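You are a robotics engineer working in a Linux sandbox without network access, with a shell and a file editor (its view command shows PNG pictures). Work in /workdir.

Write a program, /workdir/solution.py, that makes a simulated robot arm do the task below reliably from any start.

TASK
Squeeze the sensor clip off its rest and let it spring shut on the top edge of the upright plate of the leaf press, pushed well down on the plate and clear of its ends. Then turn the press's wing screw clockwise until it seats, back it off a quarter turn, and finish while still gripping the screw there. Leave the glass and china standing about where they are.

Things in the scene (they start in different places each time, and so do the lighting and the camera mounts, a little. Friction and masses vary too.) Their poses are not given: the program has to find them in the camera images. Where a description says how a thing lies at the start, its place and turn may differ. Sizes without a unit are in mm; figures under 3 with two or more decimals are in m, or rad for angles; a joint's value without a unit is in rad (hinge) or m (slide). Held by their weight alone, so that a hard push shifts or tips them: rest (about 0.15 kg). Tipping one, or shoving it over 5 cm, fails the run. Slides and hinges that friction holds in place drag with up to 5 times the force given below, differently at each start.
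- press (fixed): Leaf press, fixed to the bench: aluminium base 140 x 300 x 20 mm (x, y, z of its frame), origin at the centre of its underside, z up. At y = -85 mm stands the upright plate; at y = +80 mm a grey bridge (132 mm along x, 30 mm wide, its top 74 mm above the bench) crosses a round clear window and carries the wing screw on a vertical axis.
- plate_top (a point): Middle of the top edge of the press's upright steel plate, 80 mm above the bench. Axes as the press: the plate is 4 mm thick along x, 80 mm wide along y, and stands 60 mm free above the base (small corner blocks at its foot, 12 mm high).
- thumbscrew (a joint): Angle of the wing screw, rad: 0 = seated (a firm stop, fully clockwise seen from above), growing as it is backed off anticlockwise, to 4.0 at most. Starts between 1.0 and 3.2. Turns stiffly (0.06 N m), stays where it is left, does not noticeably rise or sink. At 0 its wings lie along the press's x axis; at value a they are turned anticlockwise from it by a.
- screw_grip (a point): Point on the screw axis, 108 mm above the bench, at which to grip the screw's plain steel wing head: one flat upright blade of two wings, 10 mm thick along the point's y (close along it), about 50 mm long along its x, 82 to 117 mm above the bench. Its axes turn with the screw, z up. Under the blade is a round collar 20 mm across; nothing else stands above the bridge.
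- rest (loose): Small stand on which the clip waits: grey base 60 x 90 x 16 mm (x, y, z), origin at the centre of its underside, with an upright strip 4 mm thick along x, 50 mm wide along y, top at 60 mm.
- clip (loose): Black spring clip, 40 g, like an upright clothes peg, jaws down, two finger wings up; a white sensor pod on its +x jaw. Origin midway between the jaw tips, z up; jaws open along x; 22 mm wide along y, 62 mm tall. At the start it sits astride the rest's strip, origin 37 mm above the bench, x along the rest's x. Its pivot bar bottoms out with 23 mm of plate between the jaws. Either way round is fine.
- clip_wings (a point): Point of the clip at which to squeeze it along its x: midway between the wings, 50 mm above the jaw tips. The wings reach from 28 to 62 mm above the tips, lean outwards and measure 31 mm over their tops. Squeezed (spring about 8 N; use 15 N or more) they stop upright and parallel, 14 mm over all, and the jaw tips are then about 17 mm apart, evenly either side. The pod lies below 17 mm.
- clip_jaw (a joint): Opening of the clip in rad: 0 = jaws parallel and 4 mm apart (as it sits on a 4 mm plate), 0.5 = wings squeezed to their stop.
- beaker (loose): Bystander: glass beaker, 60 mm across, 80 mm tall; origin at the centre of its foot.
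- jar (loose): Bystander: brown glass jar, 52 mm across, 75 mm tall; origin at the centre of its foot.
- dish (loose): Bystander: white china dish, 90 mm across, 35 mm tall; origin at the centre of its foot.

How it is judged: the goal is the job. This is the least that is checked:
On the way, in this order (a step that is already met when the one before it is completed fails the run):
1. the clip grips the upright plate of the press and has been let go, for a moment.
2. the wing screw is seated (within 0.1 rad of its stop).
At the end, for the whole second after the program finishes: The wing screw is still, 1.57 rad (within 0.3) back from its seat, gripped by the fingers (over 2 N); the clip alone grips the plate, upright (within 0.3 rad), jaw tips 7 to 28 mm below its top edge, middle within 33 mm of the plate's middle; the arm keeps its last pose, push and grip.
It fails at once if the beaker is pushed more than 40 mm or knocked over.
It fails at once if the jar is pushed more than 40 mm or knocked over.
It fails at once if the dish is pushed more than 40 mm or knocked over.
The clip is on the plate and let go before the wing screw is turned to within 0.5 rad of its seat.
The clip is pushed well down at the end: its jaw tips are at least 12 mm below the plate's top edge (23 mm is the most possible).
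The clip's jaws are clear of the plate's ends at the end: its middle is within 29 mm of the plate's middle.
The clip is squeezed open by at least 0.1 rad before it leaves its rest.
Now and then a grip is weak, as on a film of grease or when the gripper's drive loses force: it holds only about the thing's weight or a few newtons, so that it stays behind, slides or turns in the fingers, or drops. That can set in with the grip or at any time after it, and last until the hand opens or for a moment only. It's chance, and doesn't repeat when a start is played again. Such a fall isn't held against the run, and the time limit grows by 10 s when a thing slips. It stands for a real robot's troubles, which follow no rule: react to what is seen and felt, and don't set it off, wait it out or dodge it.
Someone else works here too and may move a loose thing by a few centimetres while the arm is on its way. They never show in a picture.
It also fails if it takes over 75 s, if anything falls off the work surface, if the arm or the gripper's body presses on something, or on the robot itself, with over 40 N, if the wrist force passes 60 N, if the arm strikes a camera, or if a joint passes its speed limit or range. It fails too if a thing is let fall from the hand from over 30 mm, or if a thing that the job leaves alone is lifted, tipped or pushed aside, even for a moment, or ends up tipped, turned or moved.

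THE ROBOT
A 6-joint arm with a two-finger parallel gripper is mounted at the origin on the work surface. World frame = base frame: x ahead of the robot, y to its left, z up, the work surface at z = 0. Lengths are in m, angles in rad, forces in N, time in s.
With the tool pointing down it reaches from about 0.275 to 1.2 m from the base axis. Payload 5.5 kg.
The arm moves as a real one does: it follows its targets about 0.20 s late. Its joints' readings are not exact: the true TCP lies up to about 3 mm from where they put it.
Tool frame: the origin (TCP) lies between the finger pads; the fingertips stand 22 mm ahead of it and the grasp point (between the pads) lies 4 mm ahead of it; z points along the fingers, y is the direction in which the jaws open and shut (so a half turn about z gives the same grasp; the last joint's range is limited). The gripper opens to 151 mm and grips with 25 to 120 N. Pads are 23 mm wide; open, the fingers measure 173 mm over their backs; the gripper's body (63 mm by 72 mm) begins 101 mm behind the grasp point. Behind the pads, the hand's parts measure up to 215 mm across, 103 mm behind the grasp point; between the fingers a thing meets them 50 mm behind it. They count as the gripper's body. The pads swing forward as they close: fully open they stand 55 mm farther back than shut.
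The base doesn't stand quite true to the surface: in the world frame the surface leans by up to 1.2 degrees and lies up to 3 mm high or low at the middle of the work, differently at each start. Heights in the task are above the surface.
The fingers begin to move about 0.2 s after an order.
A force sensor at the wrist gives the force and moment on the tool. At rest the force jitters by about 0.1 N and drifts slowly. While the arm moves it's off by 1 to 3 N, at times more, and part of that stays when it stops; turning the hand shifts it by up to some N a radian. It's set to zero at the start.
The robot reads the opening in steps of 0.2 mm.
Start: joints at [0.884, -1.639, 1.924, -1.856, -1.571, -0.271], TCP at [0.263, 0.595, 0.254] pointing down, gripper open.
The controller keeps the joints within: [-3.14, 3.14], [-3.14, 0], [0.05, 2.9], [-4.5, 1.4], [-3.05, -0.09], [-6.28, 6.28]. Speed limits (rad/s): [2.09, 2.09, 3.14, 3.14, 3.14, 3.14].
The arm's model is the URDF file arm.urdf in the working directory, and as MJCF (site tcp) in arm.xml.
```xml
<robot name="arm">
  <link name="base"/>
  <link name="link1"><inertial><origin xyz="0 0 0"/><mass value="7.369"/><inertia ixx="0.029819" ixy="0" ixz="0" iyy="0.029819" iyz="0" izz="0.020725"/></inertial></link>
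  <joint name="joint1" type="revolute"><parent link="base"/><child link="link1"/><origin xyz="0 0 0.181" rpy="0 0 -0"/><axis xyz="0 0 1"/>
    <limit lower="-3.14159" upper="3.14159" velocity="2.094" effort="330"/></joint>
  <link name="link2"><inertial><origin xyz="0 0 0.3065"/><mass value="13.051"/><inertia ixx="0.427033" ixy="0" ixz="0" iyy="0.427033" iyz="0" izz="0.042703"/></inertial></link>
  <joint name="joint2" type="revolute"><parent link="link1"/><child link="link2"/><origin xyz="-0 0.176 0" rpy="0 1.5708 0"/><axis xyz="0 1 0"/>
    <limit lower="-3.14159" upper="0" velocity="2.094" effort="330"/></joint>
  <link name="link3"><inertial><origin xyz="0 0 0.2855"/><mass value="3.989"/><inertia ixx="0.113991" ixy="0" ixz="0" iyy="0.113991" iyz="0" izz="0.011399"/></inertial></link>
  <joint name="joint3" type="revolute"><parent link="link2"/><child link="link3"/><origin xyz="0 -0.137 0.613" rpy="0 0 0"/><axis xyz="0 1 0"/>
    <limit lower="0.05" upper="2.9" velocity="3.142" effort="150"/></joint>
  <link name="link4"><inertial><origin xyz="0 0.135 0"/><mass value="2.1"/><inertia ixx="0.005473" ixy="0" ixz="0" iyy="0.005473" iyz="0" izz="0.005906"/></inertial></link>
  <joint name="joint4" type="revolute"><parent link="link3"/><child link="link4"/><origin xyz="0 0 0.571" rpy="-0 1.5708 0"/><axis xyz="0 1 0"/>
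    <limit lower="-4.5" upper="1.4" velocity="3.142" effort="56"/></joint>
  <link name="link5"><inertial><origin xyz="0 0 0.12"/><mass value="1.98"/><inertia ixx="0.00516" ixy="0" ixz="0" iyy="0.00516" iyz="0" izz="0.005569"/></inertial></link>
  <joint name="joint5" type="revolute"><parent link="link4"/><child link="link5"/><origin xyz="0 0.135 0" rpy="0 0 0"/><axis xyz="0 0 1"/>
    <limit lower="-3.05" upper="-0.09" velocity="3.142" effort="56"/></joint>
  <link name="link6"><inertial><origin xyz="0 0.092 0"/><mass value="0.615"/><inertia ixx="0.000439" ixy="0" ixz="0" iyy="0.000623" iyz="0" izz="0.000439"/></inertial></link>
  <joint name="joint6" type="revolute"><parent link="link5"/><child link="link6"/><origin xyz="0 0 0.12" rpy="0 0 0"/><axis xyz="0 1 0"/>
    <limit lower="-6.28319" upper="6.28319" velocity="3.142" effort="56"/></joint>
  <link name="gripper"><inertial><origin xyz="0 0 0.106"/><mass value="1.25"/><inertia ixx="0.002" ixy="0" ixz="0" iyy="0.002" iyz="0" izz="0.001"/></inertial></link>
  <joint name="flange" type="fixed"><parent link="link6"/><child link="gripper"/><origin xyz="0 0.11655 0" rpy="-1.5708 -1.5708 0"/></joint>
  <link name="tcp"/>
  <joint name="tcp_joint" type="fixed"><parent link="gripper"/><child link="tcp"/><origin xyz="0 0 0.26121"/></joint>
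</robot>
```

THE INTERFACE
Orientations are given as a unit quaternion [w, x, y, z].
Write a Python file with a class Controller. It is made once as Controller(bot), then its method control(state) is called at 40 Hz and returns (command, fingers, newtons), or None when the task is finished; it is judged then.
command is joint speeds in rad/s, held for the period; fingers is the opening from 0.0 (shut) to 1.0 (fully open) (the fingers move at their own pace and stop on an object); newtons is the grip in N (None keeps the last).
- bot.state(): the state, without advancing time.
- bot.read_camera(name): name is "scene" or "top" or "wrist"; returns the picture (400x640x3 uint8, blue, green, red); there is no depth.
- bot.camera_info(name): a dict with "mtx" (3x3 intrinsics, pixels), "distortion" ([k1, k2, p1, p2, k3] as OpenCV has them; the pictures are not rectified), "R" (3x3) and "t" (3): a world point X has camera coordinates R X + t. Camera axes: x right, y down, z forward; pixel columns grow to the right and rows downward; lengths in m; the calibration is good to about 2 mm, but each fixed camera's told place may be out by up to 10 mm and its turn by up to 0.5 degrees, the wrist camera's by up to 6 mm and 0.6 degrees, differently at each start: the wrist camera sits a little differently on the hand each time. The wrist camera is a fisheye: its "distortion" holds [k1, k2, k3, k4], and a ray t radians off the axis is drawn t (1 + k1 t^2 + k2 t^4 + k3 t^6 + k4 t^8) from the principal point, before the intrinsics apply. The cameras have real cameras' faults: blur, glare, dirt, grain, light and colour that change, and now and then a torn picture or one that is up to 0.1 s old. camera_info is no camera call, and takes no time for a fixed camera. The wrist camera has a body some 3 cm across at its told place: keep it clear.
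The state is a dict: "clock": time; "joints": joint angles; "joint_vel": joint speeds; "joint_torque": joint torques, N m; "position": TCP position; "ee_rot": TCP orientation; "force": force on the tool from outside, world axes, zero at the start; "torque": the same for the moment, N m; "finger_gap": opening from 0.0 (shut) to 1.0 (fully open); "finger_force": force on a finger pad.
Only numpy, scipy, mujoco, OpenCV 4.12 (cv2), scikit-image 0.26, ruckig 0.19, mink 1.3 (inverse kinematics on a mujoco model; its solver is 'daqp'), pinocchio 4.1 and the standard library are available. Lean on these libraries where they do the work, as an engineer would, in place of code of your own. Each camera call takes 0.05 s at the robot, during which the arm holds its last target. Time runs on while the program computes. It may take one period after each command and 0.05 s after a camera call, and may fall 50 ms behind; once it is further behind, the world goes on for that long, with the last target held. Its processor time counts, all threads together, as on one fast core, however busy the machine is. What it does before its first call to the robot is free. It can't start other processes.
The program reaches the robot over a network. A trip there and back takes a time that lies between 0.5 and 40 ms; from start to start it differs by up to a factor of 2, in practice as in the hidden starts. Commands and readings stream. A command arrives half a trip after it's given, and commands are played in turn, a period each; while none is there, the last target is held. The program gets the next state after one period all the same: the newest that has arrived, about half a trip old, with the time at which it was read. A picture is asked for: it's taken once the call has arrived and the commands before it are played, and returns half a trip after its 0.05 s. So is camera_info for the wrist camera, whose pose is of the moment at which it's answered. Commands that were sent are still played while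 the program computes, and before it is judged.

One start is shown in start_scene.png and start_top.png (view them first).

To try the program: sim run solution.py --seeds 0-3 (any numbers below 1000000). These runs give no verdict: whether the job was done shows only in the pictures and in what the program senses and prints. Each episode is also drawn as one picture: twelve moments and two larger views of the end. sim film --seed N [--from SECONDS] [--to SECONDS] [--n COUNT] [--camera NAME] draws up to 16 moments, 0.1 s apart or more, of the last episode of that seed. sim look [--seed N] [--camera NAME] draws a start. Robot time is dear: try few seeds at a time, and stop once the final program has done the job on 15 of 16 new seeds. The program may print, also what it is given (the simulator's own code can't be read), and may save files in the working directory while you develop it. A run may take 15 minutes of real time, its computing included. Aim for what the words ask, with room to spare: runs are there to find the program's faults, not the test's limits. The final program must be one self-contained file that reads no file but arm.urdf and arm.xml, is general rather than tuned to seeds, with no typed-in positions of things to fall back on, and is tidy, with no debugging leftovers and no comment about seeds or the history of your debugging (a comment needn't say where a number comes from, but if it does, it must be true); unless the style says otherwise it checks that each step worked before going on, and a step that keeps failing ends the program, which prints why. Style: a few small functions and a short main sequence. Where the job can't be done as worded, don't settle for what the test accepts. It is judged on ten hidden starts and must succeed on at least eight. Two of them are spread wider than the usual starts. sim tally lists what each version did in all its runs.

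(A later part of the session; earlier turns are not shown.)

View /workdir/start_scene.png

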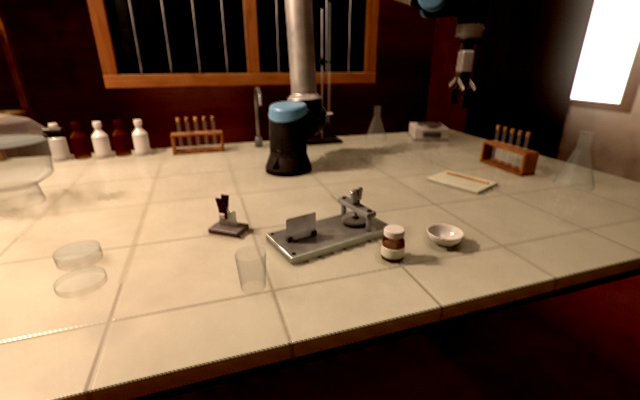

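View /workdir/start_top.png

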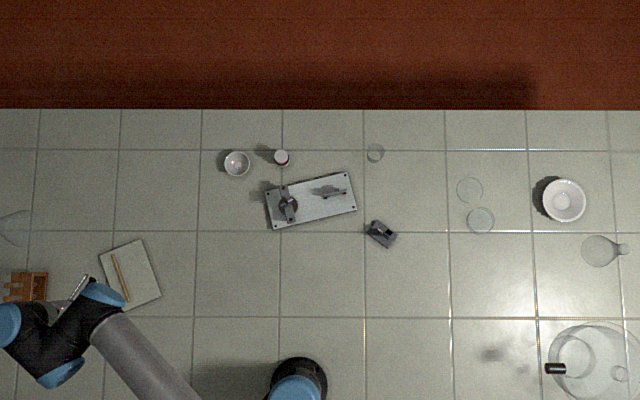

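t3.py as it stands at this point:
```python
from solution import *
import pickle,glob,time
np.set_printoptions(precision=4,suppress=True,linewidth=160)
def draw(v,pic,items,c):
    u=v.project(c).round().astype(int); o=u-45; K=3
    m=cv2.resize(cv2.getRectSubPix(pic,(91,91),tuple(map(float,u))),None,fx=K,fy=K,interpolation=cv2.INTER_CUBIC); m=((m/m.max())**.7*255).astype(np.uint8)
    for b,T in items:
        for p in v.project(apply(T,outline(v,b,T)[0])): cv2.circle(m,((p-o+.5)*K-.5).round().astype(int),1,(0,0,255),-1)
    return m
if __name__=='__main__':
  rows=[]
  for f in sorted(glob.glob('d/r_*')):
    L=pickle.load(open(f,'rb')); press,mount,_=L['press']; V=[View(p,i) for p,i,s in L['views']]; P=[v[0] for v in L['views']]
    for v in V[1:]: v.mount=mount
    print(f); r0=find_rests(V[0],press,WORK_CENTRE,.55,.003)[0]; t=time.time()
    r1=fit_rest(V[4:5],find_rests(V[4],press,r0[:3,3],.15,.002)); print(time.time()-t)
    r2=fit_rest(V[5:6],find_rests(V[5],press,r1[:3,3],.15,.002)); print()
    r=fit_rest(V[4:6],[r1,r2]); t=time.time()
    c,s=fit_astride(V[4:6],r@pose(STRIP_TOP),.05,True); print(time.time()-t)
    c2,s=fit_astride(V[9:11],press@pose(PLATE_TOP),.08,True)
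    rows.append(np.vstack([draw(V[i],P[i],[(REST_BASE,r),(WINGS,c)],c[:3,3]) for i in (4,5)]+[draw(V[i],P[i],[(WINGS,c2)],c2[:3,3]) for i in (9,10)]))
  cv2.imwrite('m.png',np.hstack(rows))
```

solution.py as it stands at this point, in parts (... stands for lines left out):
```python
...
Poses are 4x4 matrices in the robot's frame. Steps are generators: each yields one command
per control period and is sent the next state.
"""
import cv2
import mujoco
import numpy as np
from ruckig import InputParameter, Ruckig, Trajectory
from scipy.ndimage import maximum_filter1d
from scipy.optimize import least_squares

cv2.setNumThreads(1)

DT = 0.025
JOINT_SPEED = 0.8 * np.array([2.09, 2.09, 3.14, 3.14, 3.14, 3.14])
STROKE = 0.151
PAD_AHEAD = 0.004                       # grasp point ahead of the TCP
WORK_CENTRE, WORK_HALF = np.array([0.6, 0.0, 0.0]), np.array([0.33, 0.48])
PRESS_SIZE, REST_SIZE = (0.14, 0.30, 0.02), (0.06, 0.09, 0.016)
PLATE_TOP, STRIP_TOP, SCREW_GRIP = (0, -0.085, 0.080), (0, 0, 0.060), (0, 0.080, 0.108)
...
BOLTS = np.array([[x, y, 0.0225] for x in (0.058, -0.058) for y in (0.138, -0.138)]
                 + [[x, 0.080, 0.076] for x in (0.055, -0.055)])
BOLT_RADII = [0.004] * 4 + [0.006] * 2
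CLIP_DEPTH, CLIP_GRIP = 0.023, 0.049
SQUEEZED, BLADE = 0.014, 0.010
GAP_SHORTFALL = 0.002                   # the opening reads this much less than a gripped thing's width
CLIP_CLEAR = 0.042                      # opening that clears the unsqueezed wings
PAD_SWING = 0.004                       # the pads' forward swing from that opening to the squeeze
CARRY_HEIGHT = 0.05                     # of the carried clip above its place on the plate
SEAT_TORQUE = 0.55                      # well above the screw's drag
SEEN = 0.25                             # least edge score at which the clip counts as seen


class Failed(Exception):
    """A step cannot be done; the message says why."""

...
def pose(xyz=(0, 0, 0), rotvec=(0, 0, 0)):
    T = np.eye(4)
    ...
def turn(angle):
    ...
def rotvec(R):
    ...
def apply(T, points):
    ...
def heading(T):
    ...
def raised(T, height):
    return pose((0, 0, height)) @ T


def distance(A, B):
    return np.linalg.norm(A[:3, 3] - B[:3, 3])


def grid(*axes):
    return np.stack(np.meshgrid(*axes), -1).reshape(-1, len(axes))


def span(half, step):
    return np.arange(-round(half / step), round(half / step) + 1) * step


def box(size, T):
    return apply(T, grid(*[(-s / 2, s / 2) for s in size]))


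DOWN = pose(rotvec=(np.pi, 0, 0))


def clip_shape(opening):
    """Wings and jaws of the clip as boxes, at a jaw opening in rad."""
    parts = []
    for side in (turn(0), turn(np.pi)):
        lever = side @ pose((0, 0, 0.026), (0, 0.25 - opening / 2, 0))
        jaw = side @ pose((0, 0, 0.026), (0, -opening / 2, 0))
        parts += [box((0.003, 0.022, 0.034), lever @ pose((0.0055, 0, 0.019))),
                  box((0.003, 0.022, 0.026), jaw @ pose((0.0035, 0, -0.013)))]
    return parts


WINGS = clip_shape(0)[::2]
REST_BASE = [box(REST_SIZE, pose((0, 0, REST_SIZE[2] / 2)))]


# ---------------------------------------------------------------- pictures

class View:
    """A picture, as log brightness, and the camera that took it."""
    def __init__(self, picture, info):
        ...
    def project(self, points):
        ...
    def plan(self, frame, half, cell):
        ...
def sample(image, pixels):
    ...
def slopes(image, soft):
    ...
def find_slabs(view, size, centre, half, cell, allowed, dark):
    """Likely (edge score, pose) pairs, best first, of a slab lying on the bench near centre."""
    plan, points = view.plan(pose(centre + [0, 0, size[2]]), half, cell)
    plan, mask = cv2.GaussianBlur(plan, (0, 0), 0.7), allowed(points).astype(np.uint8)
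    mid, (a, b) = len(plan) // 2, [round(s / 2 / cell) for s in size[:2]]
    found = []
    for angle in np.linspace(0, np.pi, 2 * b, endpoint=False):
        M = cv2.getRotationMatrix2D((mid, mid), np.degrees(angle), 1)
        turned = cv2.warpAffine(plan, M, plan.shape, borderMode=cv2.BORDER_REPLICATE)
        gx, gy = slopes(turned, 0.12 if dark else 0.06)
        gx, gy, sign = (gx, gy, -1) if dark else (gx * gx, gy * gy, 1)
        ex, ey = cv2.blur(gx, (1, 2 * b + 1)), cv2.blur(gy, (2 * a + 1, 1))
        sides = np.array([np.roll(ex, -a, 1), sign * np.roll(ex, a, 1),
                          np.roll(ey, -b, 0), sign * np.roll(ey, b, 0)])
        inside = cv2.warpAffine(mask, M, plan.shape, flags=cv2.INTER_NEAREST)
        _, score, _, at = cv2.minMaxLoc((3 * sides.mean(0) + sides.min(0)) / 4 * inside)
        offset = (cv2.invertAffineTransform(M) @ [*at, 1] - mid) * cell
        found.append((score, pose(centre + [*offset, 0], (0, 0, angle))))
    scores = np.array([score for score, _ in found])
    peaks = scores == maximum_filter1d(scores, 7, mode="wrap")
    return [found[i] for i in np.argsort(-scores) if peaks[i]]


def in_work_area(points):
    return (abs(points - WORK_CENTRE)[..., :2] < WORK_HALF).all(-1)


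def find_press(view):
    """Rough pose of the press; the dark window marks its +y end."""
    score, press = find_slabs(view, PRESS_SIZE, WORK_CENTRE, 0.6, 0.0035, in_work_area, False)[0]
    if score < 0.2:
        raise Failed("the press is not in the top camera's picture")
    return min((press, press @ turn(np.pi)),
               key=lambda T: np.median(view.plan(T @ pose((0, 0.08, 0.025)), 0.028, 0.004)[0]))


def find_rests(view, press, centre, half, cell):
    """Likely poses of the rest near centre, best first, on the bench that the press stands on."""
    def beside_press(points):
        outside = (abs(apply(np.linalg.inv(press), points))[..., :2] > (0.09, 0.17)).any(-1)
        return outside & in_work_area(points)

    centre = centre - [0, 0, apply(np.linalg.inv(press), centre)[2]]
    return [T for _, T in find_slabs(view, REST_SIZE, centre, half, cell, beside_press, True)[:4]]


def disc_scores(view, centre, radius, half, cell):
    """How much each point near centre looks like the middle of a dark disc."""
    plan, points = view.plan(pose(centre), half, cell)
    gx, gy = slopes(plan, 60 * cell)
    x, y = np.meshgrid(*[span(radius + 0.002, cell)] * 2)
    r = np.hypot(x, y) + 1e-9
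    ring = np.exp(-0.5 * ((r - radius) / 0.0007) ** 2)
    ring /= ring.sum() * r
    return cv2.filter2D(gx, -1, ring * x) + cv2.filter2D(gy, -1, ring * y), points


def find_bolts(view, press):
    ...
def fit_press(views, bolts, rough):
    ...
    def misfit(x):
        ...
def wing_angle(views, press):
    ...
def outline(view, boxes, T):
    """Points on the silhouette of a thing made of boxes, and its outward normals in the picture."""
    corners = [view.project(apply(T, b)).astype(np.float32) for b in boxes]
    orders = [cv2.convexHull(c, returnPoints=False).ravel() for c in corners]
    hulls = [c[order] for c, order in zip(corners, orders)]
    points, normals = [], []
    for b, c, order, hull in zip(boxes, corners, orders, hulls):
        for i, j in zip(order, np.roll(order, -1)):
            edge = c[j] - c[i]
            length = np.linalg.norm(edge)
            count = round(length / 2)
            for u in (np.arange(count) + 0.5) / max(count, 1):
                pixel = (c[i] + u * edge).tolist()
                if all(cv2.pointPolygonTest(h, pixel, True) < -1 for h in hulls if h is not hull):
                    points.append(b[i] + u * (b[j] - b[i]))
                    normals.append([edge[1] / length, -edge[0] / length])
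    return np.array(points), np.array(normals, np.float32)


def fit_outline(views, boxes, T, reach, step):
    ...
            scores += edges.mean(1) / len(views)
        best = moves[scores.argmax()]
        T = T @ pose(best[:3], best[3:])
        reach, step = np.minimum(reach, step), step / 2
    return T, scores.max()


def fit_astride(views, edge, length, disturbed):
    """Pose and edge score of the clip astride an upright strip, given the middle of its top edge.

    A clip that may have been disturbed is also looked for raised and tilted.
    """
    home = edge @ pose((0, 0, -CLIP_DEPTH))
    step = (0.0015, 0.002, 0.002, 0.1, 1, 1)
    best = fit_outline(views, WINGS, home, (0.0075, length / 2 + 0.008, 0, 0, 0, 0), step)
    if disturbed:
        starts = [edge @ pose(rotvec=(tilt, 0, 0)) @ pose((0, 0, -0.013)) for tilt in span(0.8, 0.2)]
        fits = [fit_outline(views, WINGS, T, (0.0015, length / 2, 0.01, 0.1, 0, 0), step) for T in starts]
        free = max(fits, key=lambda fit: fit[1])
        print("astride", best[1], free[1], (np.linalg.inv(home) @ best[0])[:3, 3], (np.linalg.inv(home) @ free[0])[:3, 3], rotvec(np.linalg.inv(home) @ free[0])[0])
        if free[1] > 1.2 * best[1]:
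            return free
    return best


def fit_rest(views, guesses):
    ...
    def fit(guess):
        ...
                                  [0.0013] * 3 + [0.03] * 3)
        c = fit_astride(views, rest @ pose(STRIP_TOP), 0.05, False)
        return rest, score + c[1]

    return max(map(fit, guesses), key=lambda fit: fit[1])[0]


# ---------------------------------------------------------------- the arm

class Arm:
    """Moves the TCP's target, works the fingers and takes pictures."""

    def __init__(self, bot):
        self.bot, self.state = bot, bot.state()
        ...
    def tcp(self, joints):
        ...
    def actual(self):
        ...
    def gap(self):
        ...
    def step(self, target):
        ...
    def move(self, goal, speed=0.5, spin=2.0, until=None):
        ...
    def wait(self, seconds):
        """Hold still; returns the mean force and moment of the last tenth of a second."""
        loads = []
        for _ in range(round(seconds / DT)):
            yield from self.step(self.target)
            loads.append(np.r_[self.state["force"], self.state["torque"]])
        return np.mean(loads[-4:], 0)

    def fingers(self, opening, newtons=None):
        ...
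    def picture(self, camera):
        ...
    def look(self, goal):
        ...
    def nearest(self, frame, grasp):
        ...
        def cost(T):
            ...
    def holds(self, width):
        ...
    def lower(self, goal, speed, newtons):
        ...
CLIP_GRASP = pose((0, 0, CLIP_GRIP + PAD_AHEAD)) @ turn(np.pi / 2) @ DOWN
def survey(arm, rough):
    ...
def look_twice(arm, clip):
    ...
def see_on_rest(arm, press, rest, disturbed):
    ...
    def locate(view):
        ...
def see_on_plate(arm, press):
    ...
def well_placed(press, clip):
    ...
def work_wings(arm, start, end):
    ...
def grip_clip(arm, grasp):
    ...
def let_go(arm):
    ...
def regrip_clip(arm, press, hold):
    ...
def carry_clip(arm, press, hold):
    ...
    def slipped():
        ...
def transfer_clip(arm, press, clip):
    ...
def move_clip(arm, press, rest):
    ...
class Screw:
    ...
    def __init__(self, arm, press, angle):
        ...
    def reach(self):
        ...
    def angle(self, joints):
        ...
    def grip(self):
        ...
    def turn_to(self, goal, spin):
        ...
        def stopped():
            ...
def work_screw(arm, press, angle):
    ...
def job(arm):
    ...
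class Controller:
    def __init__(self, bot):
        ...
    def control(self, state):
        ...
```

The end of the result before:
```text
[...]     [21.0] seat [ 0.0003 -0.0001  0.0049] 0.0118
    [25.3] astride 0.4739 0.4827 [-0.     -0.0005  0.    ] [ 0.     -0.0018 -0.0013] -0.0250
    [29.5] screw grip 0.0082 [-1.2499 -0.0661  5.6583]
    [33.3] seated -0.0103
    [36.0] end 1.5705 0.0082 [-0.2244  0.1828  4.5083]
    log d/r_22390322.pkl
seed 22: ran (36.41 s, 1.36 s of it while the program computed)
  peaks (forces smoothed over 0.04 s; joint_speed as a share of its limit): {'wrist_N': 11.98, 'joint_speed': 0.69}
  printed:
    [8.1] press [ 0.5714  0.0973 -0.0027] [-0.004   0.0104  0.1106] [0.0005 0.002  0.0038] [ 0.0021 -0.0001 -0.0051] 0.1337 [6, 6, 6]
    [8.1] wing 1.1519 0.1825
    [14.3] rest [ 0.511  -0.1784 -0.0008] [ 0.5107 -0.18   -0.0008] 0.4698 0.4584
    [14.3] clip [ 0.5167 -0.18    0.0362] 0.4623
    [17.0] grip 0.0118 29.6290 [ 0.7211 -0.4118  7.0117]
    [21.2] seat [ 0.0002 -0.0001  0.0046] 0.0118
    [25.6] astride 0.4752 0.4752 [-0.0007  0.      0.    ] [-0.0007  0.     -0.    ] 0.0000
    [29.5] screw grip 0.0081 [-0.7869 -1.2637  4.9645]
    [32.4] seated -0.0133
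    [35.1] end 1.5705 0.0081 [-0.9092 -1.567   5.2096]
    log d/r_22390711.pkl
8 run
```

```bash
cd /workdir; mkdir -p ok1; mv d/r_* ok1/; python - <<'E'
s=open('solution.py').read()
a=s.index('def fit_astride'); b=s.index('# ---------------------------------------------------------------- the arm')
s=s[:a]+'''def best_fit(fits):
    return max(fits, key=lambda fit: fit[1])


def fit_astride(views, edge, play, disturbed):
    """Pose and edge score of the clip astride a strip, within play (x, y) of its top edge's middle.

    A clip that may have been disturbed is also looked for raised and tilted.
    """
    step = (0.0015, 0.002, 0.002, 0.1, 1, 1)
    home = fit_outline(views, WINGS, edge @ pose((0, 0, -CLIP_DEPTH)), (*play, 0, 0, 0, 0), step)
    if not disturbed:
        return home
    starts = [edge @ pose(rotvec=(tilt, 0, 0)) @ pose((0, 0, -0.013)) for tilt in span(0.8, 0.2)]
    free = best_fit(fit_outline(views, WINGS, T, (*play, 0.01, 0.1, 0, 0), step) for T in starts)
    print("astride", home[1], free[1], (np.linalg.inv(edge) @ home[0])[:3, 3], (np.linalg.inv(edge) @ free[0])[:3, 3], rotvec(np.linalg.inv(edge) @ free[0])[0])
    return free if free[1] > 1.2 * home[1] else home


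def fit_rest(views, guesses):
    """The guess at the rest's pose, refined, that best explains its base and the clip on it."""
    def fit(guess):
        rest, score = fit_outline(views, REST_BASE, guess, (0.008, 0.008, 0, 0, 0, 0.09),
                                  [0.0013] * 3 + [0.03] * 3)
        return rest, score + fit_astride(views, rest @ pose(STRIP_TOP), STRIP_PLAY, False)[1]

    return best_fit(map(fit, guesses))[0]


def fit_fallen(views, guesses):
    """Pose and edge score of a clip lying on its face, trying each guess both ways round."""
    return best_fit(fit_outline(views, FALLEN, T @ turn(half), (0.012, 0.008, 0, 0, 0, 0.15),
                                [0.002] * 3 + [0.05] * 3) for T in guesses for half in (0, np.pi))


def find_fallen(view, press, rest, centre):
    """Likely poses of a clip lying near centre, on the bench or on the press's base."""
    def on_base(points):
        return over(press, points, (0.06, 0.14)) & ~over(press @ pose(SCREW_GRIP), points, (0.08, 0.04))

    def on_bench(points):
        return ~over(press, points, (0.075, 0.155)) & ~over(rest, points, (0.035, 0.05))

    guesses = []
    for height, free in ((0, on_bench), (PRESS_SIZE[2], on_base)):
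        def allowed(points):
            return free(points) & (view.project(points)[..., 1] < FINGERS_ROW)

        middle = on_surface(press, centre) + [0, 0, height]
        guesses += find_slabs(view, FALLEN_SIZE, middle, 0.2, 0.002, allowed, True)[:3]
    return [T for _, T in guesses]


'''+s[b:]
a=s.index('def in_work_area'); b=s.index('def disc_scores')
s=s[:a]+'''def in_work_area(points):
    return over(pose(WORK_CENTRE), points, WORK_HALF)


def find_press(view):
    """Rough pose of the press; the dark window marks its +y end."""
    score, press = find_slabs(view, PRESS_SIZE, WORK_CENTRE, 0.6, 0.0035, in_work_area, False)[0]
    if score < 0.2:
        raise Failed("the press is not in the top camera's picture")
    return min((press, press @ turn(np.pi)),
               key=lambda T: np.median(view.plan(T @ pose((0, 0.08, 0.025)), 0.028, 0.004)[0]))


def find_rests(view, press, centre, half, cell):
    """Likely poses of the rest near centre, best first."""
    def allowed(points):
        return in_work_area(points) & ~over(press, points, (0.09, 0.17))

    found = find_slabs(view, REST_SIZE, on_surface(press, centre), half, cell, allowed, True)
    return [T for _, T in found[:4]]


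'''+s[b:]
s=s.replace('''def grid(*axes)''','''def over(frame, points, half):
    """Which points lie over the rectangle of the given half sizes about the frame's origin."""
    return (abs(apply(np.linalg.inv(frame), points)[..., :2]) < half).all(-1)


def on_surface(frame, point):
    """The point dropped onto the frame's xy plane."""
    return point - [0, 0, apply(np.linalg.inv(frame), point)[2]]


def grid(*axes)''')
s=s.replace('''DOWN = pose(rotvec=(np.pi, 0, 0))


''','')
s=s.replace('''WINGS = clip_shape(0)[::2]
''','''DOWN = pose(rotvec=(np.pi, 0, 0))
CLIP_GRASP = pose((0, 0, CLIP_GRIP + PAD_AHEAD)) @ turn(np.pi / 2) @ DOWN
# A fallen clip's frame lies on the surface under its middle, x towards the wings.
LYING = pose((-0.031, 0, 0.006), (0, np.pi / 2 - 0.19, 0))
WINGS = clip_shape(0)[::2]
FALLEN = [apply(LYING, part) for part in clip_shape(-0.1)]
''')
a=s.index('    def lower'); b=s.index('class Controller')
s=s[:a]+'''    def hop(self, goal, height, speed=0.35, until=None):
        """Go up, across and down to goal, crossing at least height above it."""
        top = max(goal[2, 3] + height, self.target[2, 3])
        for T, pace in ((raised(self.target, top - self.target[2, 3]), speed / 4),
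                        (raised(goal, top - goal[2, 3]), speed), (goal, speed / 2)):
            if (yield from self.move(T, pace, until=until)):
                return True
        return False

    def probe(self, goal, speed, newtons, until=lambda: False):
        """Feel the way to goal; stops and returns True if something pushes back or until() holds."""
        way = (goal - self.target)[:3, 3] / max(distance(goal, self.target), 1e-6)
        zero = self.state["force"]
        stopped = yield from self.move(
            goal, speed, until=lambda: (zero - self.state["force"]) @ way > newtons or until())
        if stopped:
            yield from self.step(self.actual)
        return stopped

    def set_down(self, goal, height):
        """Hop over to goal and feel the way down onto what is there."""
        yield from self.hop(raised(goal, 0.012), height - 0.012)
        yield from self.wait(0.3)
        yield from self.probe(raised(goal, -0.008), 0.02, 3)


# ---------------------------------------------------------------- looking

def facing_out(press):
    """The press's frame, turned half round if need be so that x points away from the robot."""
    return press if press[:2, 0] @ press[:2, 3] > 0 else press @ turn(np.pi)


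def survey(arm, rough):
    """Look at the press from three sides to correct the wrist camera; returns press pose and screw angle."""
    middle = facing_out(rough) @ pose((0, 0, 0.08))
    for _ in range(2):
        yield from arm.move(middle @ turn(np.pi / 2) @ DOWN @ pose((0, 0, -0.12)))
        views = []
        for angle, tilt, ahead in ((np.pi, 0, 0.06), (np.pi / 2, 0, 0.03), (0, -0.4, 0.05)):
            facing = middle @ turn(angle) @ DOWN @ pose(rotvec=(0, tilt, 0))
            views.append((yield from arm.look(facing @ pose((-ahead, 0.02, -0.08)))))
        bolts = [find_bolts(view, rough) for view in views]
        if min(seen.sum() for _, seen in bolts) < 3:
            continue
        press, arm.mount, misfit = fit_press(views, bolts, rough)
        angle, score = wing_angle(views, press)
        print("press", press[:3, 3], rotvec(press), misfit, [int(b[1].sum()) for b in bolts], angle, score)
        if misfit < 0.6 and score > 0.04:
            return press, (angle - 0.6) % np.pi + 0.6
    raise Failed("the press's bolts or its wing screw cannot be made out")


def look_twice(arm, clip):
    """Pictures of an upright clip's place: from the side, then from just above its grasp."""
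    grasp = arm.nearest(clip, CLIP_GRASP)
    outwards = np.sign(grasp[:2, 1] @ grasp[:2, 3])
    side = yield from arm.look(grasp @ pose((-0.06, 0.025 + 0.12 * outwards, -0.06)))
    above = yield from arm.look(raised(grasp, 0.008))
    return [side, above]


def see_on_rest(arm, press, rest, disturbed):
    """Pose of the rest, which may have been moved, and of the clip on it (None if it is not there)."""
    def locate(view):
        return fit_rest([view], find_rests(view, press, rest[:3, 3], 0.16, 0.002))

    home = pose(STRIP_TOP) @ pose((0, 0, 0.02 * disturbed - CLIP_DEPTH))
    if not disturbed:
        rest = locate((yield from arm.look(raised(arm.nearest(rest @ home, CLIP_GRASP), 0.06))))
    for _ in range(1 if disturbed else 4):
        views = yield from look_twice(arm, rest @ home)
        before, rest = rest, locate(views[1])
        print("rest", before[:3, 3], rest[:3, 3], heading(before) % np.pi, heading(rest) % np.pi)
        if disturbed or distance(before, rest) < 0.015 and abs(np.sin(heading(before) - heading(rest))) < 0.15:
            rest = fit_rest(views, [before, rest])
            clip, score = fit_astride(views, rest @ pose(STRIP_TOP), STRIP_PLAY, disturbed)
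            print("clip", clip[:3, 3], score)
            if score > SEEN:
                return rest, clip
    return rest, None


def see_on_plate(arm, press):
    """Pose of the clip on the plate, or None."""
    edge = press @ pose(PLATE_TOP)
    views = yield from look_twice(arm, edge @ pose((0, 0, 0.02 - CLIP_DEPTH)))
    clip, score = fit_astride(views, edge, PLATE_PLAY, True)
    return clip if score > SEEN else None


def see_fallen(arm, press, rest, near):
    """Pose of the clip lying on its face somewhere about a point, or None."""
    def camera_over(frame, aside):
        hand = raised(arm.nearest(frame, DOWN), 0.17)
        return hand @ pose((-0.09, 0.025 + aside * np.sign(hand[:2, 1] @ hand[:2, 3]), 0))

    for back in (0, 0.12):
        spot = pose(on_surface(press, near), (0, 0, heading(arm.target)))
        first = yield from arm.look(camera_over(spot, 0) @ pose((-back, 0, 0)))
        clip, score = fit_fallen([first], find_fallen(first, press, rest, near))
        print("fallen?", clip[:3, 3], heading(clip), score)
        if score > SEEN:
            second = yield from arm.look(raised(camera_over(clip, 0.14), -0.02))
            clip, score = fit_fallen([first, second], [clip])
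            print("fallen", clip[:3, 3], heading(clip), score)
            if score > SEEN_FALLEN:
                return clip
    return None


def well_placed(press, clip):
    on_plate = np.linalg.inv(press @ pose(PLATE_TOP)) @ clip
    x, y, z = on_plate[:3, 3]
    return abs(x) < 0.01 and abs(y) < 0.02 and -0.03 < z < -0.016 and on_plate[2, 2] > np.cos(0.17)


# ---------------------------------------------------------------- the clip

def work_wings(arm, start, end):
    """Take the fingers from one opening to another, moving the hand against the pads' swing."""
    back = PAD_SWING * np.sign(start - end)
    for opening in np.linspace(start, end, 16):
        arm.opening = opening
        yield from arm.step(arm.target @ pose((0, 0, -back / 16)))


def squeeze(arm, grasp):
    """Squeeze the clip's wings; returns whether they are held at their stop."""
    yield from arm.move(grasp, 0.2)
    yield from arm.fingers(CLIP_CLEAR, 30)
    yield from work_wings(arm, CLIP_CLEAR, 0.01)
    yield from arm.fingers(0)
    print("grip", arm.gap, arm.state["finger_force"], arm.state["force"])
    return arm.holds(SQUEEZED)


def carry(arm, seat):
    """Take the squeezed clip to its seat on the plate; returns whether it went home, still held."""
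    def slipped():
        return not arm.holds(SQUEEZED)

    if (yield from arm.hop(raised(seat, 0.03), 0.02, until=slipped)):
        return False
    yield from arm.wait(0.3)
    if not (yield from arm.probe(raised(seat, 0.005), 0.025, 4, slipped)):
        yield from arm.probe(raised(seat, -0.01), 0.01, 5, slipped)
    print("seat", (arm.actual - seat)[:3, 3], arm.gap)
    return not slipped() and distance(arm.actual, seat) < ASTRIDE


def regrip(arm, press):
    """Stand a badly held clip on the press's base, between the fingers, and squeeze it anew."""
    stand = arm.nearest(press @ pose(CLEAR_SPOT), CLIP_GRASP)
    yield from arm.hop(raised(stand, 0.035), 0.06)
    yield from arm.wait(0.3)
    yield from arm.probe(raised(stand, -0.008), 0.025, 3)
    yield from arm.fingers(CLIP_CLEAR)
    return (yield from squeeze(arm, stand))


def transfer(arm, press, clip):
    """One try at taking an upright clip to the plate; returns the point where the hand left it."""
    held = yield from squeeze(arm, arm.nearest(clip, CLIP_GRASP))
    start = arm.target
    seat = arm.nearest(press @ pose(PLATE_TOP) @ pose((0, 0, PAD_SWING - CLIP_DEPTH)), CLIP_GRASP)
    for _ in range(3):
        if not held or (yield from carry(arm, seat)):
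            break
        print("the clip slipped", arm.gap, arm.state["finger_force"], arm.actual[:3, 3])
        yield from arm.wait(0.3)
        if arm.gap < 0.008 or min(distance(arm.actual, T) for T in (start, seat)) < ASTRIDE:
            break
        held = yield from regrip(arm, press)
    else:
        raise Failed("the clip keeps slipping in the fingers")
    left_at = arm.target[:3, 3]
    if arm.holds(SQUEEZED):
        yield from work_wings(arm, arm.gap, CLIP_CLEAR)
    yield from arm.fingers(0.06)
    arm.opening = STROKE
    yield from arm.move(raised(arm.target, max(0.145 - arm.target[2, 3], 0)))
    return left_at


def stand_up(arm, press, fallen):
    """Lean a fallen clip upright on the side of the press's base; returns where to squeeze it.

    The clip is laid on the base and gripped across its width with the hand at 45 degrees,
    so that half a turn of the wrist brings it upright.
    """
    def pinch():
        yield from arm.fingers(0, 30)
        print("pinch", arm.gap, arm.state["force"])
        if not arm.holds(CLIP_WIDTH):
            raise Failed("the fallen clip cannot be gripped")

    wings, ahead = pose((0.017, 0, 0.024)), pose((0, 0, -PAD_AHEAD))
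    grasp = arm.nearest(fallen @ wings, DOWN @ ahead)
    arm.opening = CLIP_CLEAR
    yield from arm.move(raised(grasp, 0.13))
    yield from arm.move(raised(grasp, 0.05))
    yield from arm.wait(0.3)
    if (yield from arm.probe(grasp, 0.05, 6)):
        raise Failed("the fallen clip cannot be reached")
    yield from pinch()
    hold = np.linalg.inv(fallen) @ grasp
    laid = facing_out(press @ pose(CLEAR_SPOT))
    yield from arm.set_down(laid @ hold, 0.085)
    yield from arm.fingers(CLIP_CLEAR)
    hold = wings @ pose(rotvec=(0, np.pi / 4, 0)) @ np.linalg.inv(wings) @ hold
    yield from arm.move(laid @ hold, spin=1.2)
    yield from pinch()
    yield from arm.move(raised(arm.target, 0.09), 0.2)
    swing = np.pi / 2 if arm.joints[5] < -1.5 else -np.pi / 2
    yield from arm.move(arm.target @ turn(swing))
    wall = laid @ pose((-PRESS_SIZE[0] / 2, 0, -PRESS_SIZE[2]))
    leaning = wall @ pose((-0.024, 0, 0), (0, 0.3, 0)) @ turn(np.pi) @ np.linalg.inv(LYING) @ hold
    yield from arm.set_down(leaning, 0.06)
    yield from arm.move(raised(arm.target, 0.001))
    yield from arm.wait(0.2)
    yield from arm.probe(pose(0.02 * wall[:3, 0]) @ arm.target, 0.015, 2.5)
    print("leaning", (np.linalg.inv(wall) @ arm.actual @ np.linalg.inv(hold) @ LYING)[:3, 3])
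    yield from arm.fingers(CLIP_CLEAR)
    yield from arm.move(raised(arm.target, 0.09))
    arm.opening = STROKE
    clip = wall @ pose((-0.021, 0, 0))
    yield from arm.move(raised(arm.nearest(clip, CLIP_GRASP), 0.09))
    return clip


def move_clip(arm, press, rest):
    """Take the clip to the plate, finding it again after each try, until it is seen well placed."""
    rest, clip = yield from see_on_rest(arm, press, rest, False)
    if clip is None:
        raise Failed("the clip is not seen on its rest")
    for _ in range(4):
        left_at = yield from transfer(arm, press, clip)
        clip = None
        if over(press @ pose(PLATE_TOP), left_at, (0.03, 0.06)):
            clip = yield from see_on_plate(arm, press)
            if clip is not None and well_placed(press, clip):
                return
        elif over(rest, left_at, (0.03, 0.05)):
            rest, clip = yield from see_on_rest(arm, press, rest, True)
        if clip is None:
            fallen = yield from see_fallen(arm, press, rest, left_at)
            if fallen is None:
                raise Failed("the clip is lost")
            clip = yield from stand_up(arm, press, fallen)
    raise Failed("the clip will not stay on the plate")


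# ---------------------------------------------------------------- the screw

def grip_screw(arm):
    """Make sure that the blade is gripped, opening the hand first if the grip is a bad one."""
    for _ in range(3):
        if arm.holds(BLADE):
            return
        if arm.gap < 0.06:
            yield from arm.fingers(0.06)
        yield from arm.fingers(0, 40)
        print("screw grip", arm.gap, arm.state["force"])
    if not arm.holds(BLADE):
        raise Failed("the wing screw cannot be gripped")


def turn_screw(arm, wrist, spin, seated=lambda: False):
    """Turn the screw until the last joint is at the angle wrist; returns True if it seats first."""
    for _ in range(6):
        yield from grip_screw(arm)
        left = wrist - arm.joints[5]
        if abs(left) < 0.005:
            return False
        yield from arm.move(arm.target @ turn(np.clip(left, -3, 3)), spin=spin,
                            until=lambda: seated() or not arm.holds(BLADE))
        if seated():
            return True
    raise Failed("the wing screw keeps slipping in the fingers")


def work_screw(arm, press, angle):
    """Seat the screw, which starts at angle or half a turn beyond, and back it off a quarter turn."""
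    def seated():
        return arm.state["torque"][2] - zero > SEAT_TORQUE

    grasp = arm.nearest(press @ pose(SCREW_GRIP) @ pose((0, 0, PAD_AHEAD)) @ turn(angle), DOWN)
    yield from arm.hop(grasp, 0.04, 0.5)
    yield from arm.wait(0.4)
    zero = arm.state["torque"][2]
    expected = arm.joints[5] + angle    # the last joint's angle at the seat
    for seat in (expected, expected + np.pi):
        if ((yield from turn_screw(arm, seat - 0.12, 0.9, seated))
                or (yield from turn_screw(arm, seat + 0.15, 0.12, seated))):
            break
    else:
        raise Failed("the wing screw does not seat")
    felt = arm.state["joints"][5]
    print("seated", felt - seat)
    if abs(np.sin(felt - seat)) > 0.2:
        raise Failed("the wing screw jams short of its seat")
    seat += np.pi * round((felt - seat) / np.pi)
    yield from turn_screw(arm, seat - np.pi / 2, 0.9)
    yield from arm.wait(0.6)
    yield from grip_screw(arm)
    print("end", seat - arm.state["joints"][5], arm.gap, arm.state["force"])


# ---------------------------------------------------------------- the job

def job(arm):
    top = arm.picture("top")
    press = find_press(top)
    rest = find_rests(top, press, WORK_CENTRE, 0.55, 0.003)[0]
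    press, angle = yield from survey(arm, press)
    yield from move_clip(arm, press, rest)
    yield from work_screw(arm, press, angle)


'''+s[b:]
s=s.replace('''        """Hold still; returns the mean force and moment of the last tenth of a second."""
        loads = []
        for _ in range(round(seconds / DT)):
            yield from self.step(self.target)
            loads.append(np.r_[self.state["force"], self.state["torque"]])
        return np.mean(loads[-4:], 0)
''','''        for _ in range(round(seconds / DT)):
            yield from self.step(self.target)
''')
s=s.replace('''CARRY_HEIGHT = 0.05                     # of the carried clip above its place on the plate
''','''ASTRIDE = 0.017                         # a clip this near to home has its jaws well over the edge
CLEAR_SPOT = (0, 0.005, 0.02)           # on the press's base, between plate and bridge
STRIP_PLAY, PLATE_PLAY = (0.0075, 0.032), (0.0015, 0.04)
FALLEN_SIZE, CLIP_WIDTH = (0.022, 0.062, 0.02), 0.022
FINGERS_ROW = 215                       # the open fingers fill the wrist picture below this row
SEEN_FALLEN = 0.3
''')
open('solution.py','w').write(s)
E
cat > t5.py <<'E'
from solution import *
from t3 import draw
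import pickle,glob,time,solution as S
cols=[]
for f in sorted(glob.glob('drops/r_*')):
    L=pickle.load(open(f,'rb')); press,mount,_=L['press']; V=[View(p,i) for p,i,s in L['views']]; P=[v[0] for v in L['views']]
    for v in V[1:]: v.mount=mount
    r=fit_rest(V[4:5],find_rests(V[4],press,find_rests(V[0],press,WORK_CENTRE,.55,.003)[0][:3,3],.15,.002))
    near=[s for s,c in L['st'] if c and abs(c[1]-.04/.151)<1e-6][-1]['position']; t=time.time()
    G=find_fallen(V[-2],press,r,near); print(f,[round(float(fit_fallen([V[-2]],[g])[1]),2) for g in G],time.time()-t)
    c,s=fit_fallen([V[-2]],G); c,s2=fit_fallen(V[-2:],[c]); print(s,s2,c[:3,3]-near,fit_outline(V[-2:],FALLEN,c@turn(np.pi),(.012,.008,0,0,0,.15),[.002]*3+[.05]*3)[1])
    print(' neg',fit_fallen([V[4]],find_fallen(V[4],press,r,r[:3,3]))[1],fit_fallen([V[2]],find_fallen(V[2],press,r,press[:3,3]))[1])
    cols.append(np.vstack([draw(V[i],P[i],[(FALLEN,c)],c[:3,3]) for i in (-2,-1)]))
cv2.imwrite('m.png',np.hstack(cols))
E
python t5.py
```

View /workdir/m.png

```text
drops/r_22373343.pkl [0.57, 0.72, 0.1, 0.13, 0.08] 0.15955042839050293
0.7206384 0.41270295 [-0.0481  0.0888 -0.1582] 0.24907279
 neg 0.24166039 0.3828636
Traceback (most recent call last):
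  File "/workdir/t5.py", line 10, in <module>
    G=find_fallen(V[-2],press,r,near); print(f,[round(float(fit_fallen([V[-2]],[g])[1]),2) for g in G],time.time()-t)
                                                            ~~~~~~~~~~^^^^^^^^^^^^^
  File "/workdir/solution.py", line 346, in fit_fallen
    return best_fit(fit_outline(views, FALLEN, T @ turn(half), (0.012, 0.008, 0, 0, 0, 0.15),
  File "/workdir/solution.py", line 316, in best_fit
    return max(fits, key=lambda fit: fit[1])
  File "/workdir/solution.py", line 346, in <genexpr>
    return best_fit(fit_outline(views, FALLEN, T @ turn(half), (0.012, 0.008, 0, 0, 0, 0.15),
                    ~~~~~~~~~~~^^^^^^^^^^^^^^^^^^^^^^^^^^^^^^^^^^^^^^^^^^^^^^^^^^^^^^^^^^^^^^
  File "/workdir/solution.py", line 303, in fit_outline
    pixels = view.project(apply(T, points))
                          ~~~~~^^^^^^^^^^^
  File "/workdir/solution.py", line 63, in apply
    return np.asarray(points) @ T[:3, :3].T + T[:3, 3]
           ~~~~~~~~~~~~~~~~~~~^~~~~~~~~~~~~
ValueError: matmul: Input operand 1 has a mismatch in its core dimension 0, with gufunc signature (n?,k),(k,m?)->(n?,m?) (size 3 is different from 0)
```

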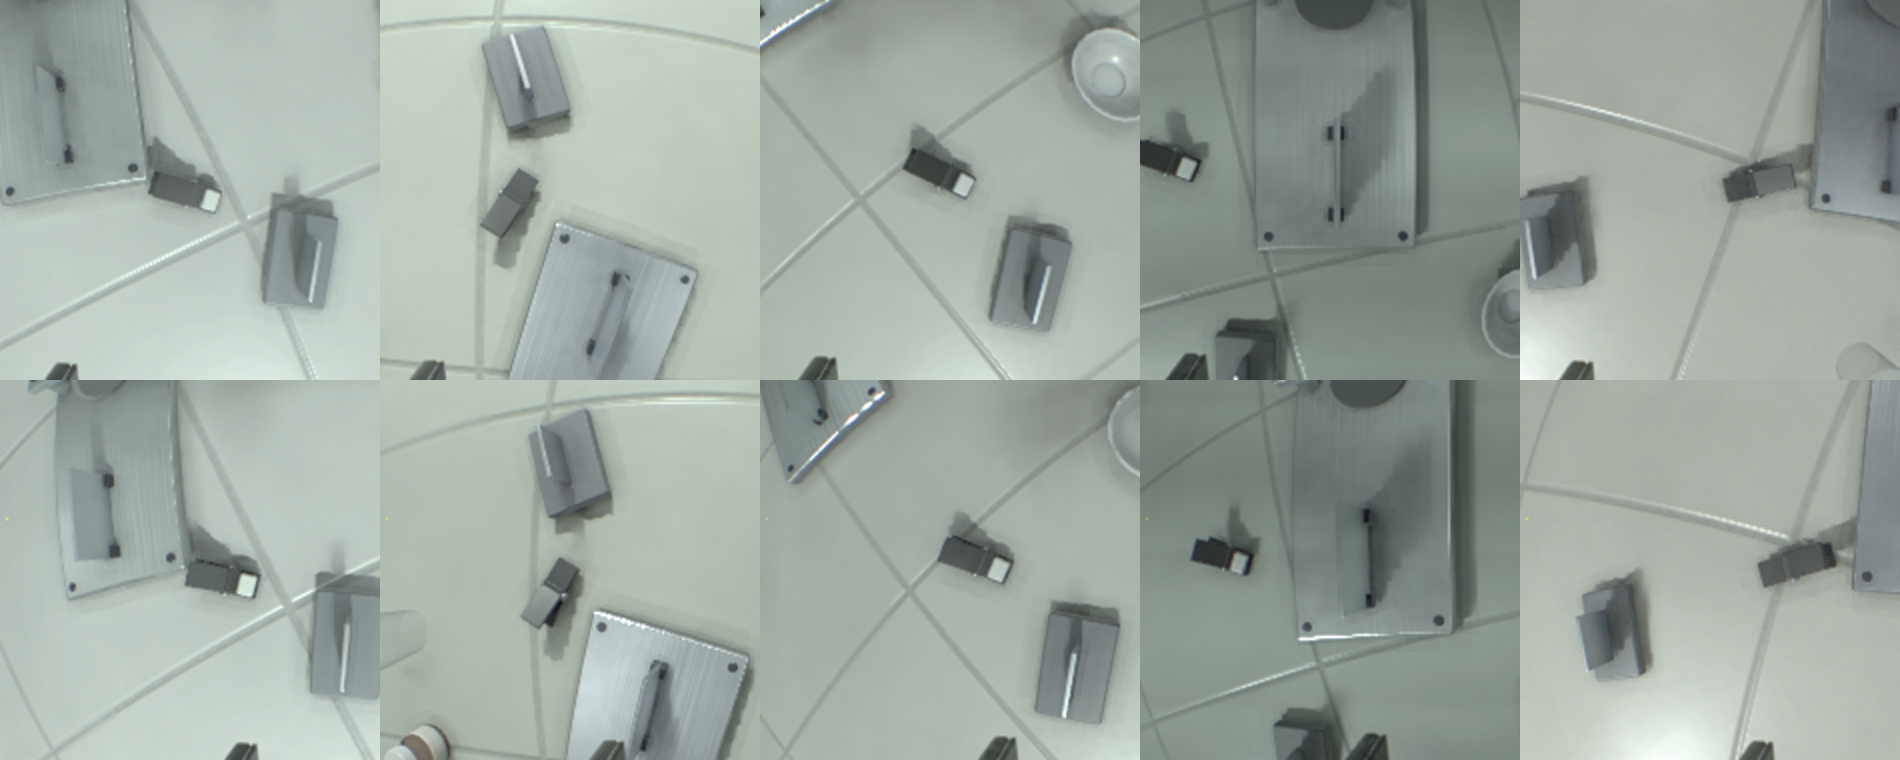

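```bash
cd /workdir; sed -i 's/cv2.pointPolygonTest(h, pixel, True) < -1 for/cv2.pointPolygonTest(h, pixel, False) <= 0 for/; s/(0.012, 0.008, 0, 0, 0, 0.15),/(0.02, 0.014, 0, 0, 0, 0.15),/' solution.py; sed -i 's/(.012,.008,0,0,0,.15)/(.02,.014,0,0,0,.15)/' t5.py; python t5.py
```

View /workdir/m.png

```text
drops/r_22373343.pkl [0.24, 0.21, 0.13, 0.16, 0.14] 0.23793888092041016
0.23797074 0.22567467 [-0.0231  0.063  -0.1582] 0.20189723
 neg 0.29250726 0.296498
drops/r_22373435.pkl [0.24, 0.23, 0.51, 0.13, 0.13, 0.16] 0.23169469833374023
0.5086923 0.4781795 [ 0.0215  0.0822 -0.1623] 0.42875594
 neg 0.29430506 0.20916674
drops/r_22373535.pkl [0.25, 0.15, 0.08, 0.26, 0.26] 0.207777738571167
0.26066115 0.15013222 [-0.1945 -0.2477 -0.1425] 0.114307396
 neg 0.25403807 0.27093214
drops/r_22373582.pkl [0.38, 0.63, 0.17, 0.17, 0.1] 0.21119308471679688
0.631588 0.63965935 [-0.095   0.1143 -0.16  ] 0.53117436
 neg 0.3507828 0.23064181
drops/r_22375815.pkl [0.28, 0.24, 0.34, 0.12, 0.11, 0.11] 0.23986077308654785
0.33566645 0.536987 [ 0.0998  0.0654 -0.161 ] 0.5231106
 neg 0.36176196 0.23823951
```

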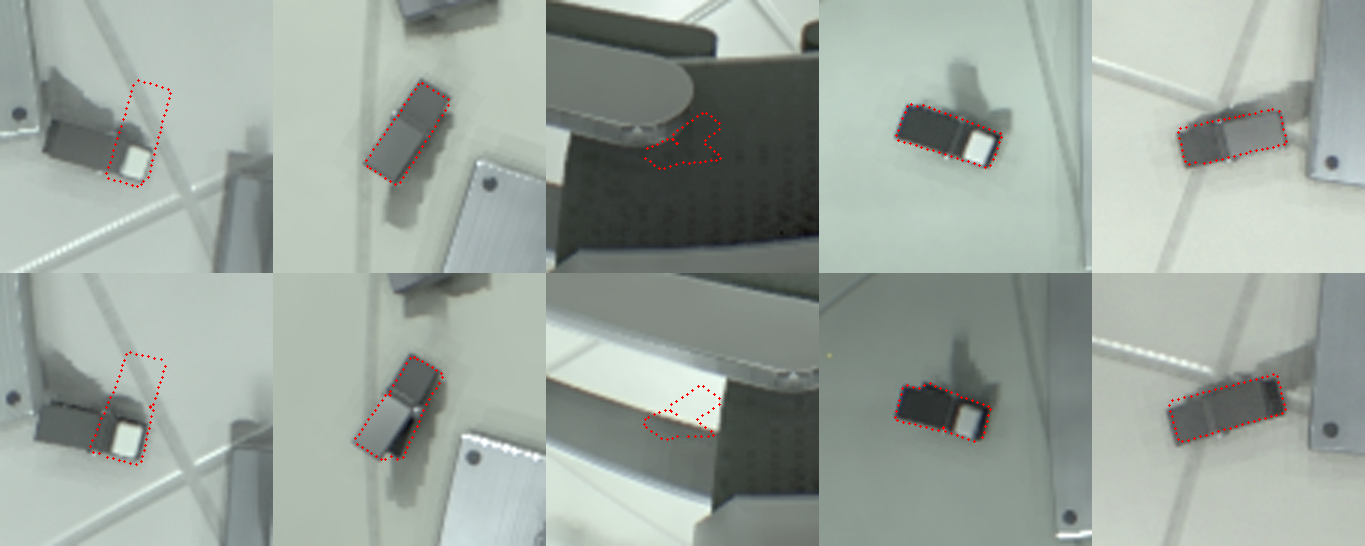

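```bash
cd /workdir; python - <<'E'
s=open('solution.py').read()
a=s.index('def find_fallen'); b=s.index('# ---------------------------------------------------------------- the arm')
s=s[:a]+'''def find_fallen(view, press, rest, centre):
    """Likely poses of a clip lying near centre: the darkest small patches on the bench or the press."""
    plan, points = view.plan(pose(on_surface(press, centre) + [0, 0, 0.025]), 0.22, 0.002)
    dark = cv2.morphologyEx(plan, cv2.MORPH_BLACKHAT, np.ones((21, 21)))
    dark = cv2.GaussianBlur(cv2.morphologyEx(dark, cv2.MORPH_OPEN, np.ones((5, 5))), (0, 0), 4)
    dark[over(press @ pose(SCREW_GRIP), points, (0.08, 0.035)) | over(rest, points, (0.03, 0.045))
         | (view.project(points)[..., 1] > FINGERS_ROW)] = 0
    peaks = (dark == maximum_filter(dark, 15)) & (dark > 0)
    guesses = []
    for point in points[peaks][np.argsort(-dark[peaks])[:5]]:
        spot = on_surface(press, point) + [0, 0, PRESS_SIZE[2] * over(press, point, (0.07, 0.15))]
        found = find_slabs(view, FALLEN_SIZE, spot, 0.07, 0.002,
                           lambda points: over(pose(spot), points, 0.025), True)
        guesses += [T for _, T in found[:2]]
    return guesses


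'''+s[b:]
s=s.replace("import maximum_filter1d","import maximum_filter").replace("maximum_filter1d(scores","maximum_filter(scores")
s=s.replace("(0.02, 0.014, 0, 0, 0, 0.15),\n                                [0.002] * 3 + [0.05] * 3)","(0.021, 0.012, 0, 0, 0, 0.2),\n                                [0.0015] * 3 + [0.05] * 3)")
s=s.replace('''    return best_fit(fit_outline(views, FALLEN''','''    fits = (fit_outline(views, FALLEN''').replace('''for T in guesses for half in (0, np.pi))
''','''for T in guesses for half in (0, np.pi))
    return best_fit([(None, 0), *fits])
''')
open('solution.py','w').write(s)
E
python t5.py
```

View /workdir/m.png

```text
drops/r_22373343.pkl [0.24, 0.21, 0.31, 0.33, 0.36, 0.31, 0.2, 0.38, 0.12, 0.19] 0.3656160831451416
0.37782288 0.24464825 [ 0.0228 -0.0535 -0.1577] 0.27322936
 neg 0.33168298 0.25462347
drops/r_22373435.pkl [0.25, 0.51, 0.28, 0.33, 0.33, 0.31, 0.14, 0.12, 0.18, 0.16] 0.23660826683044434
0.5076058 0.4761659 [ 0.0215  0.0825 -0.162 ] 0.42772043
 neg 0.39903596 0.38800192
drops/r_22373535.pkl [0.25, 0.46, 0.33, 0.38, 0.17, 0.23, 0.21, 0.19, 0.09] 0.25751209259033203
0.4595989 0.5236478 [-0.0116  0.0865 -0.1617] 0.5276809
 neg 0.37180015 0.23951471
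drops/r_22373582.pkl [0.37, 0.59, 0.29, 0.33, 0.2, 0.26, 0.19, 0.18, 0.1] 0.3520369529724121
0.5886534 0.63444996 [-0.0957  0.1146 -0.1623] 0.5278624
 neg 0.40310585 0.22286408
drops/r_22375815.pkl [0.23, 0.36, 0.29, 0.36, 0.18, 0.18, 0.19, 0.23, 0.26, 0.27] 0.3867495059967041
0.35830072 0.3975401 [-0.0681 -0.046  -0.1613] 0.33857632
 neg 0.34060055 0.2637917
```

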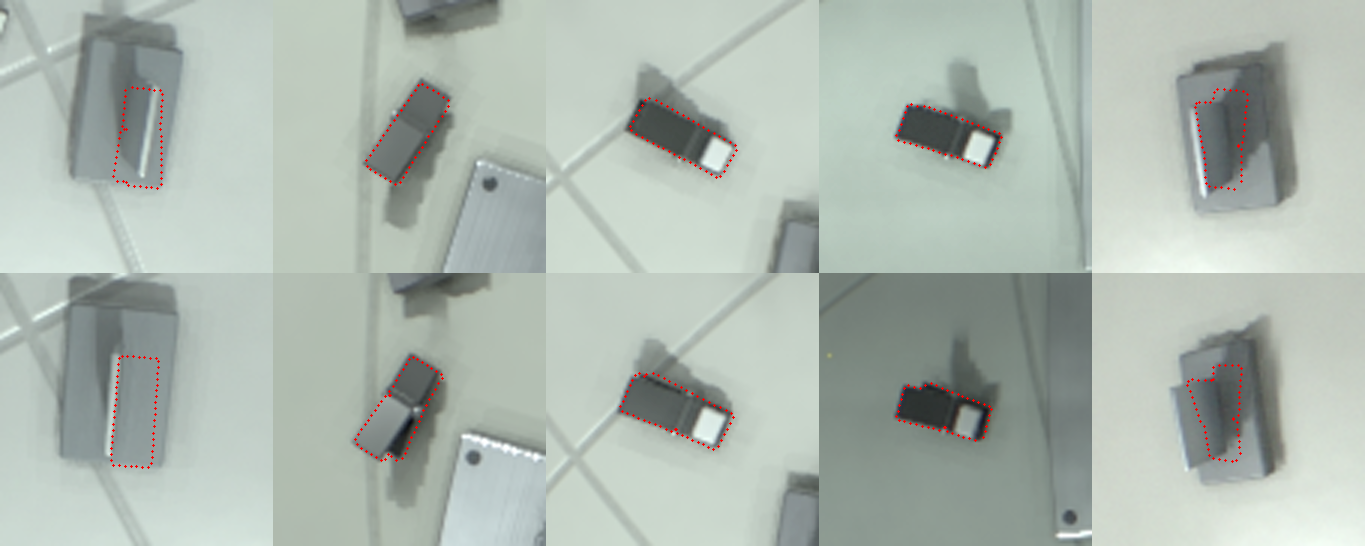

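```bash
cd /workdir; sed -i 's/FALLEN_SIZE, CLIP_WIDTH = (0.022, 0.062, 0.02)/FALLEN_SIZE, CLIP_WIDTH = (0.062, 0.022, 0.02)/; s/np.linspace(0, np.pi, 2 \* b, endpoint/np.linspace(0, np.pi, 2 * max(a, b), endpoint/; s/over(rest, points, (0.03, 0.045))/over(rest, points, (0.042, 0.055))/' solution.py; python t5.py
```

View /workdir/m.png

```text
drops/r_22373343.pkl [0.41, 0.39, 0.32, 0.35, 0.37, 0.31, 0.25, 0.13, 0.2, 0.18] 0.3188021183013916
0.40647626 0.44824484 [-0.0484  0.0652 -0.1591] 0.4251181
 neg 0.3669698 0.35902014
drops/r_22373435.pkl [0.51, 0.27, 0.45, 0.28, 0.18, 0.19, 0.29, 0.27, 0.25, 0.23] 0.26811718940734863
0.5112228 0.48233324 [ 0.0215  0.0825 -0.162 ] 0.4280004
 neg 0.36842808 0.4237721
drops/r_22373535.pkl [0.59, 0.31, 0.24, 0.37, 0.22, 0.28, 0.12, 0.34, 0.3] 0.21963143348693848
0.5941818 0.55369025 [-0.0123  0.0865 -0.1617] 0.52829117
 neg 0.40771076 0.39200845
drops/r_22373582.pkl [0.64, 0.37, 0.38, 0.36, 0.41, 0.34, 0.27, 0.3, 0.33] 0.30216050148010254
0.6364112 0.6342648 [-0.0957  0.1146 -0.1623] 0.52761424
 neg 0.39157435 0.34398857
drops/r_22375815.pkl [0.5, 0.31, 0.29, 0.27, 0.37, 0.31, 0.33, 0.37, 0.22, 0.15] 0.28201842308044434
0.49775782 0.56513715 [ 0.0999  0.0648 -0.1608] 0.5239936
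 neg 0.36243784 0.42329443
```

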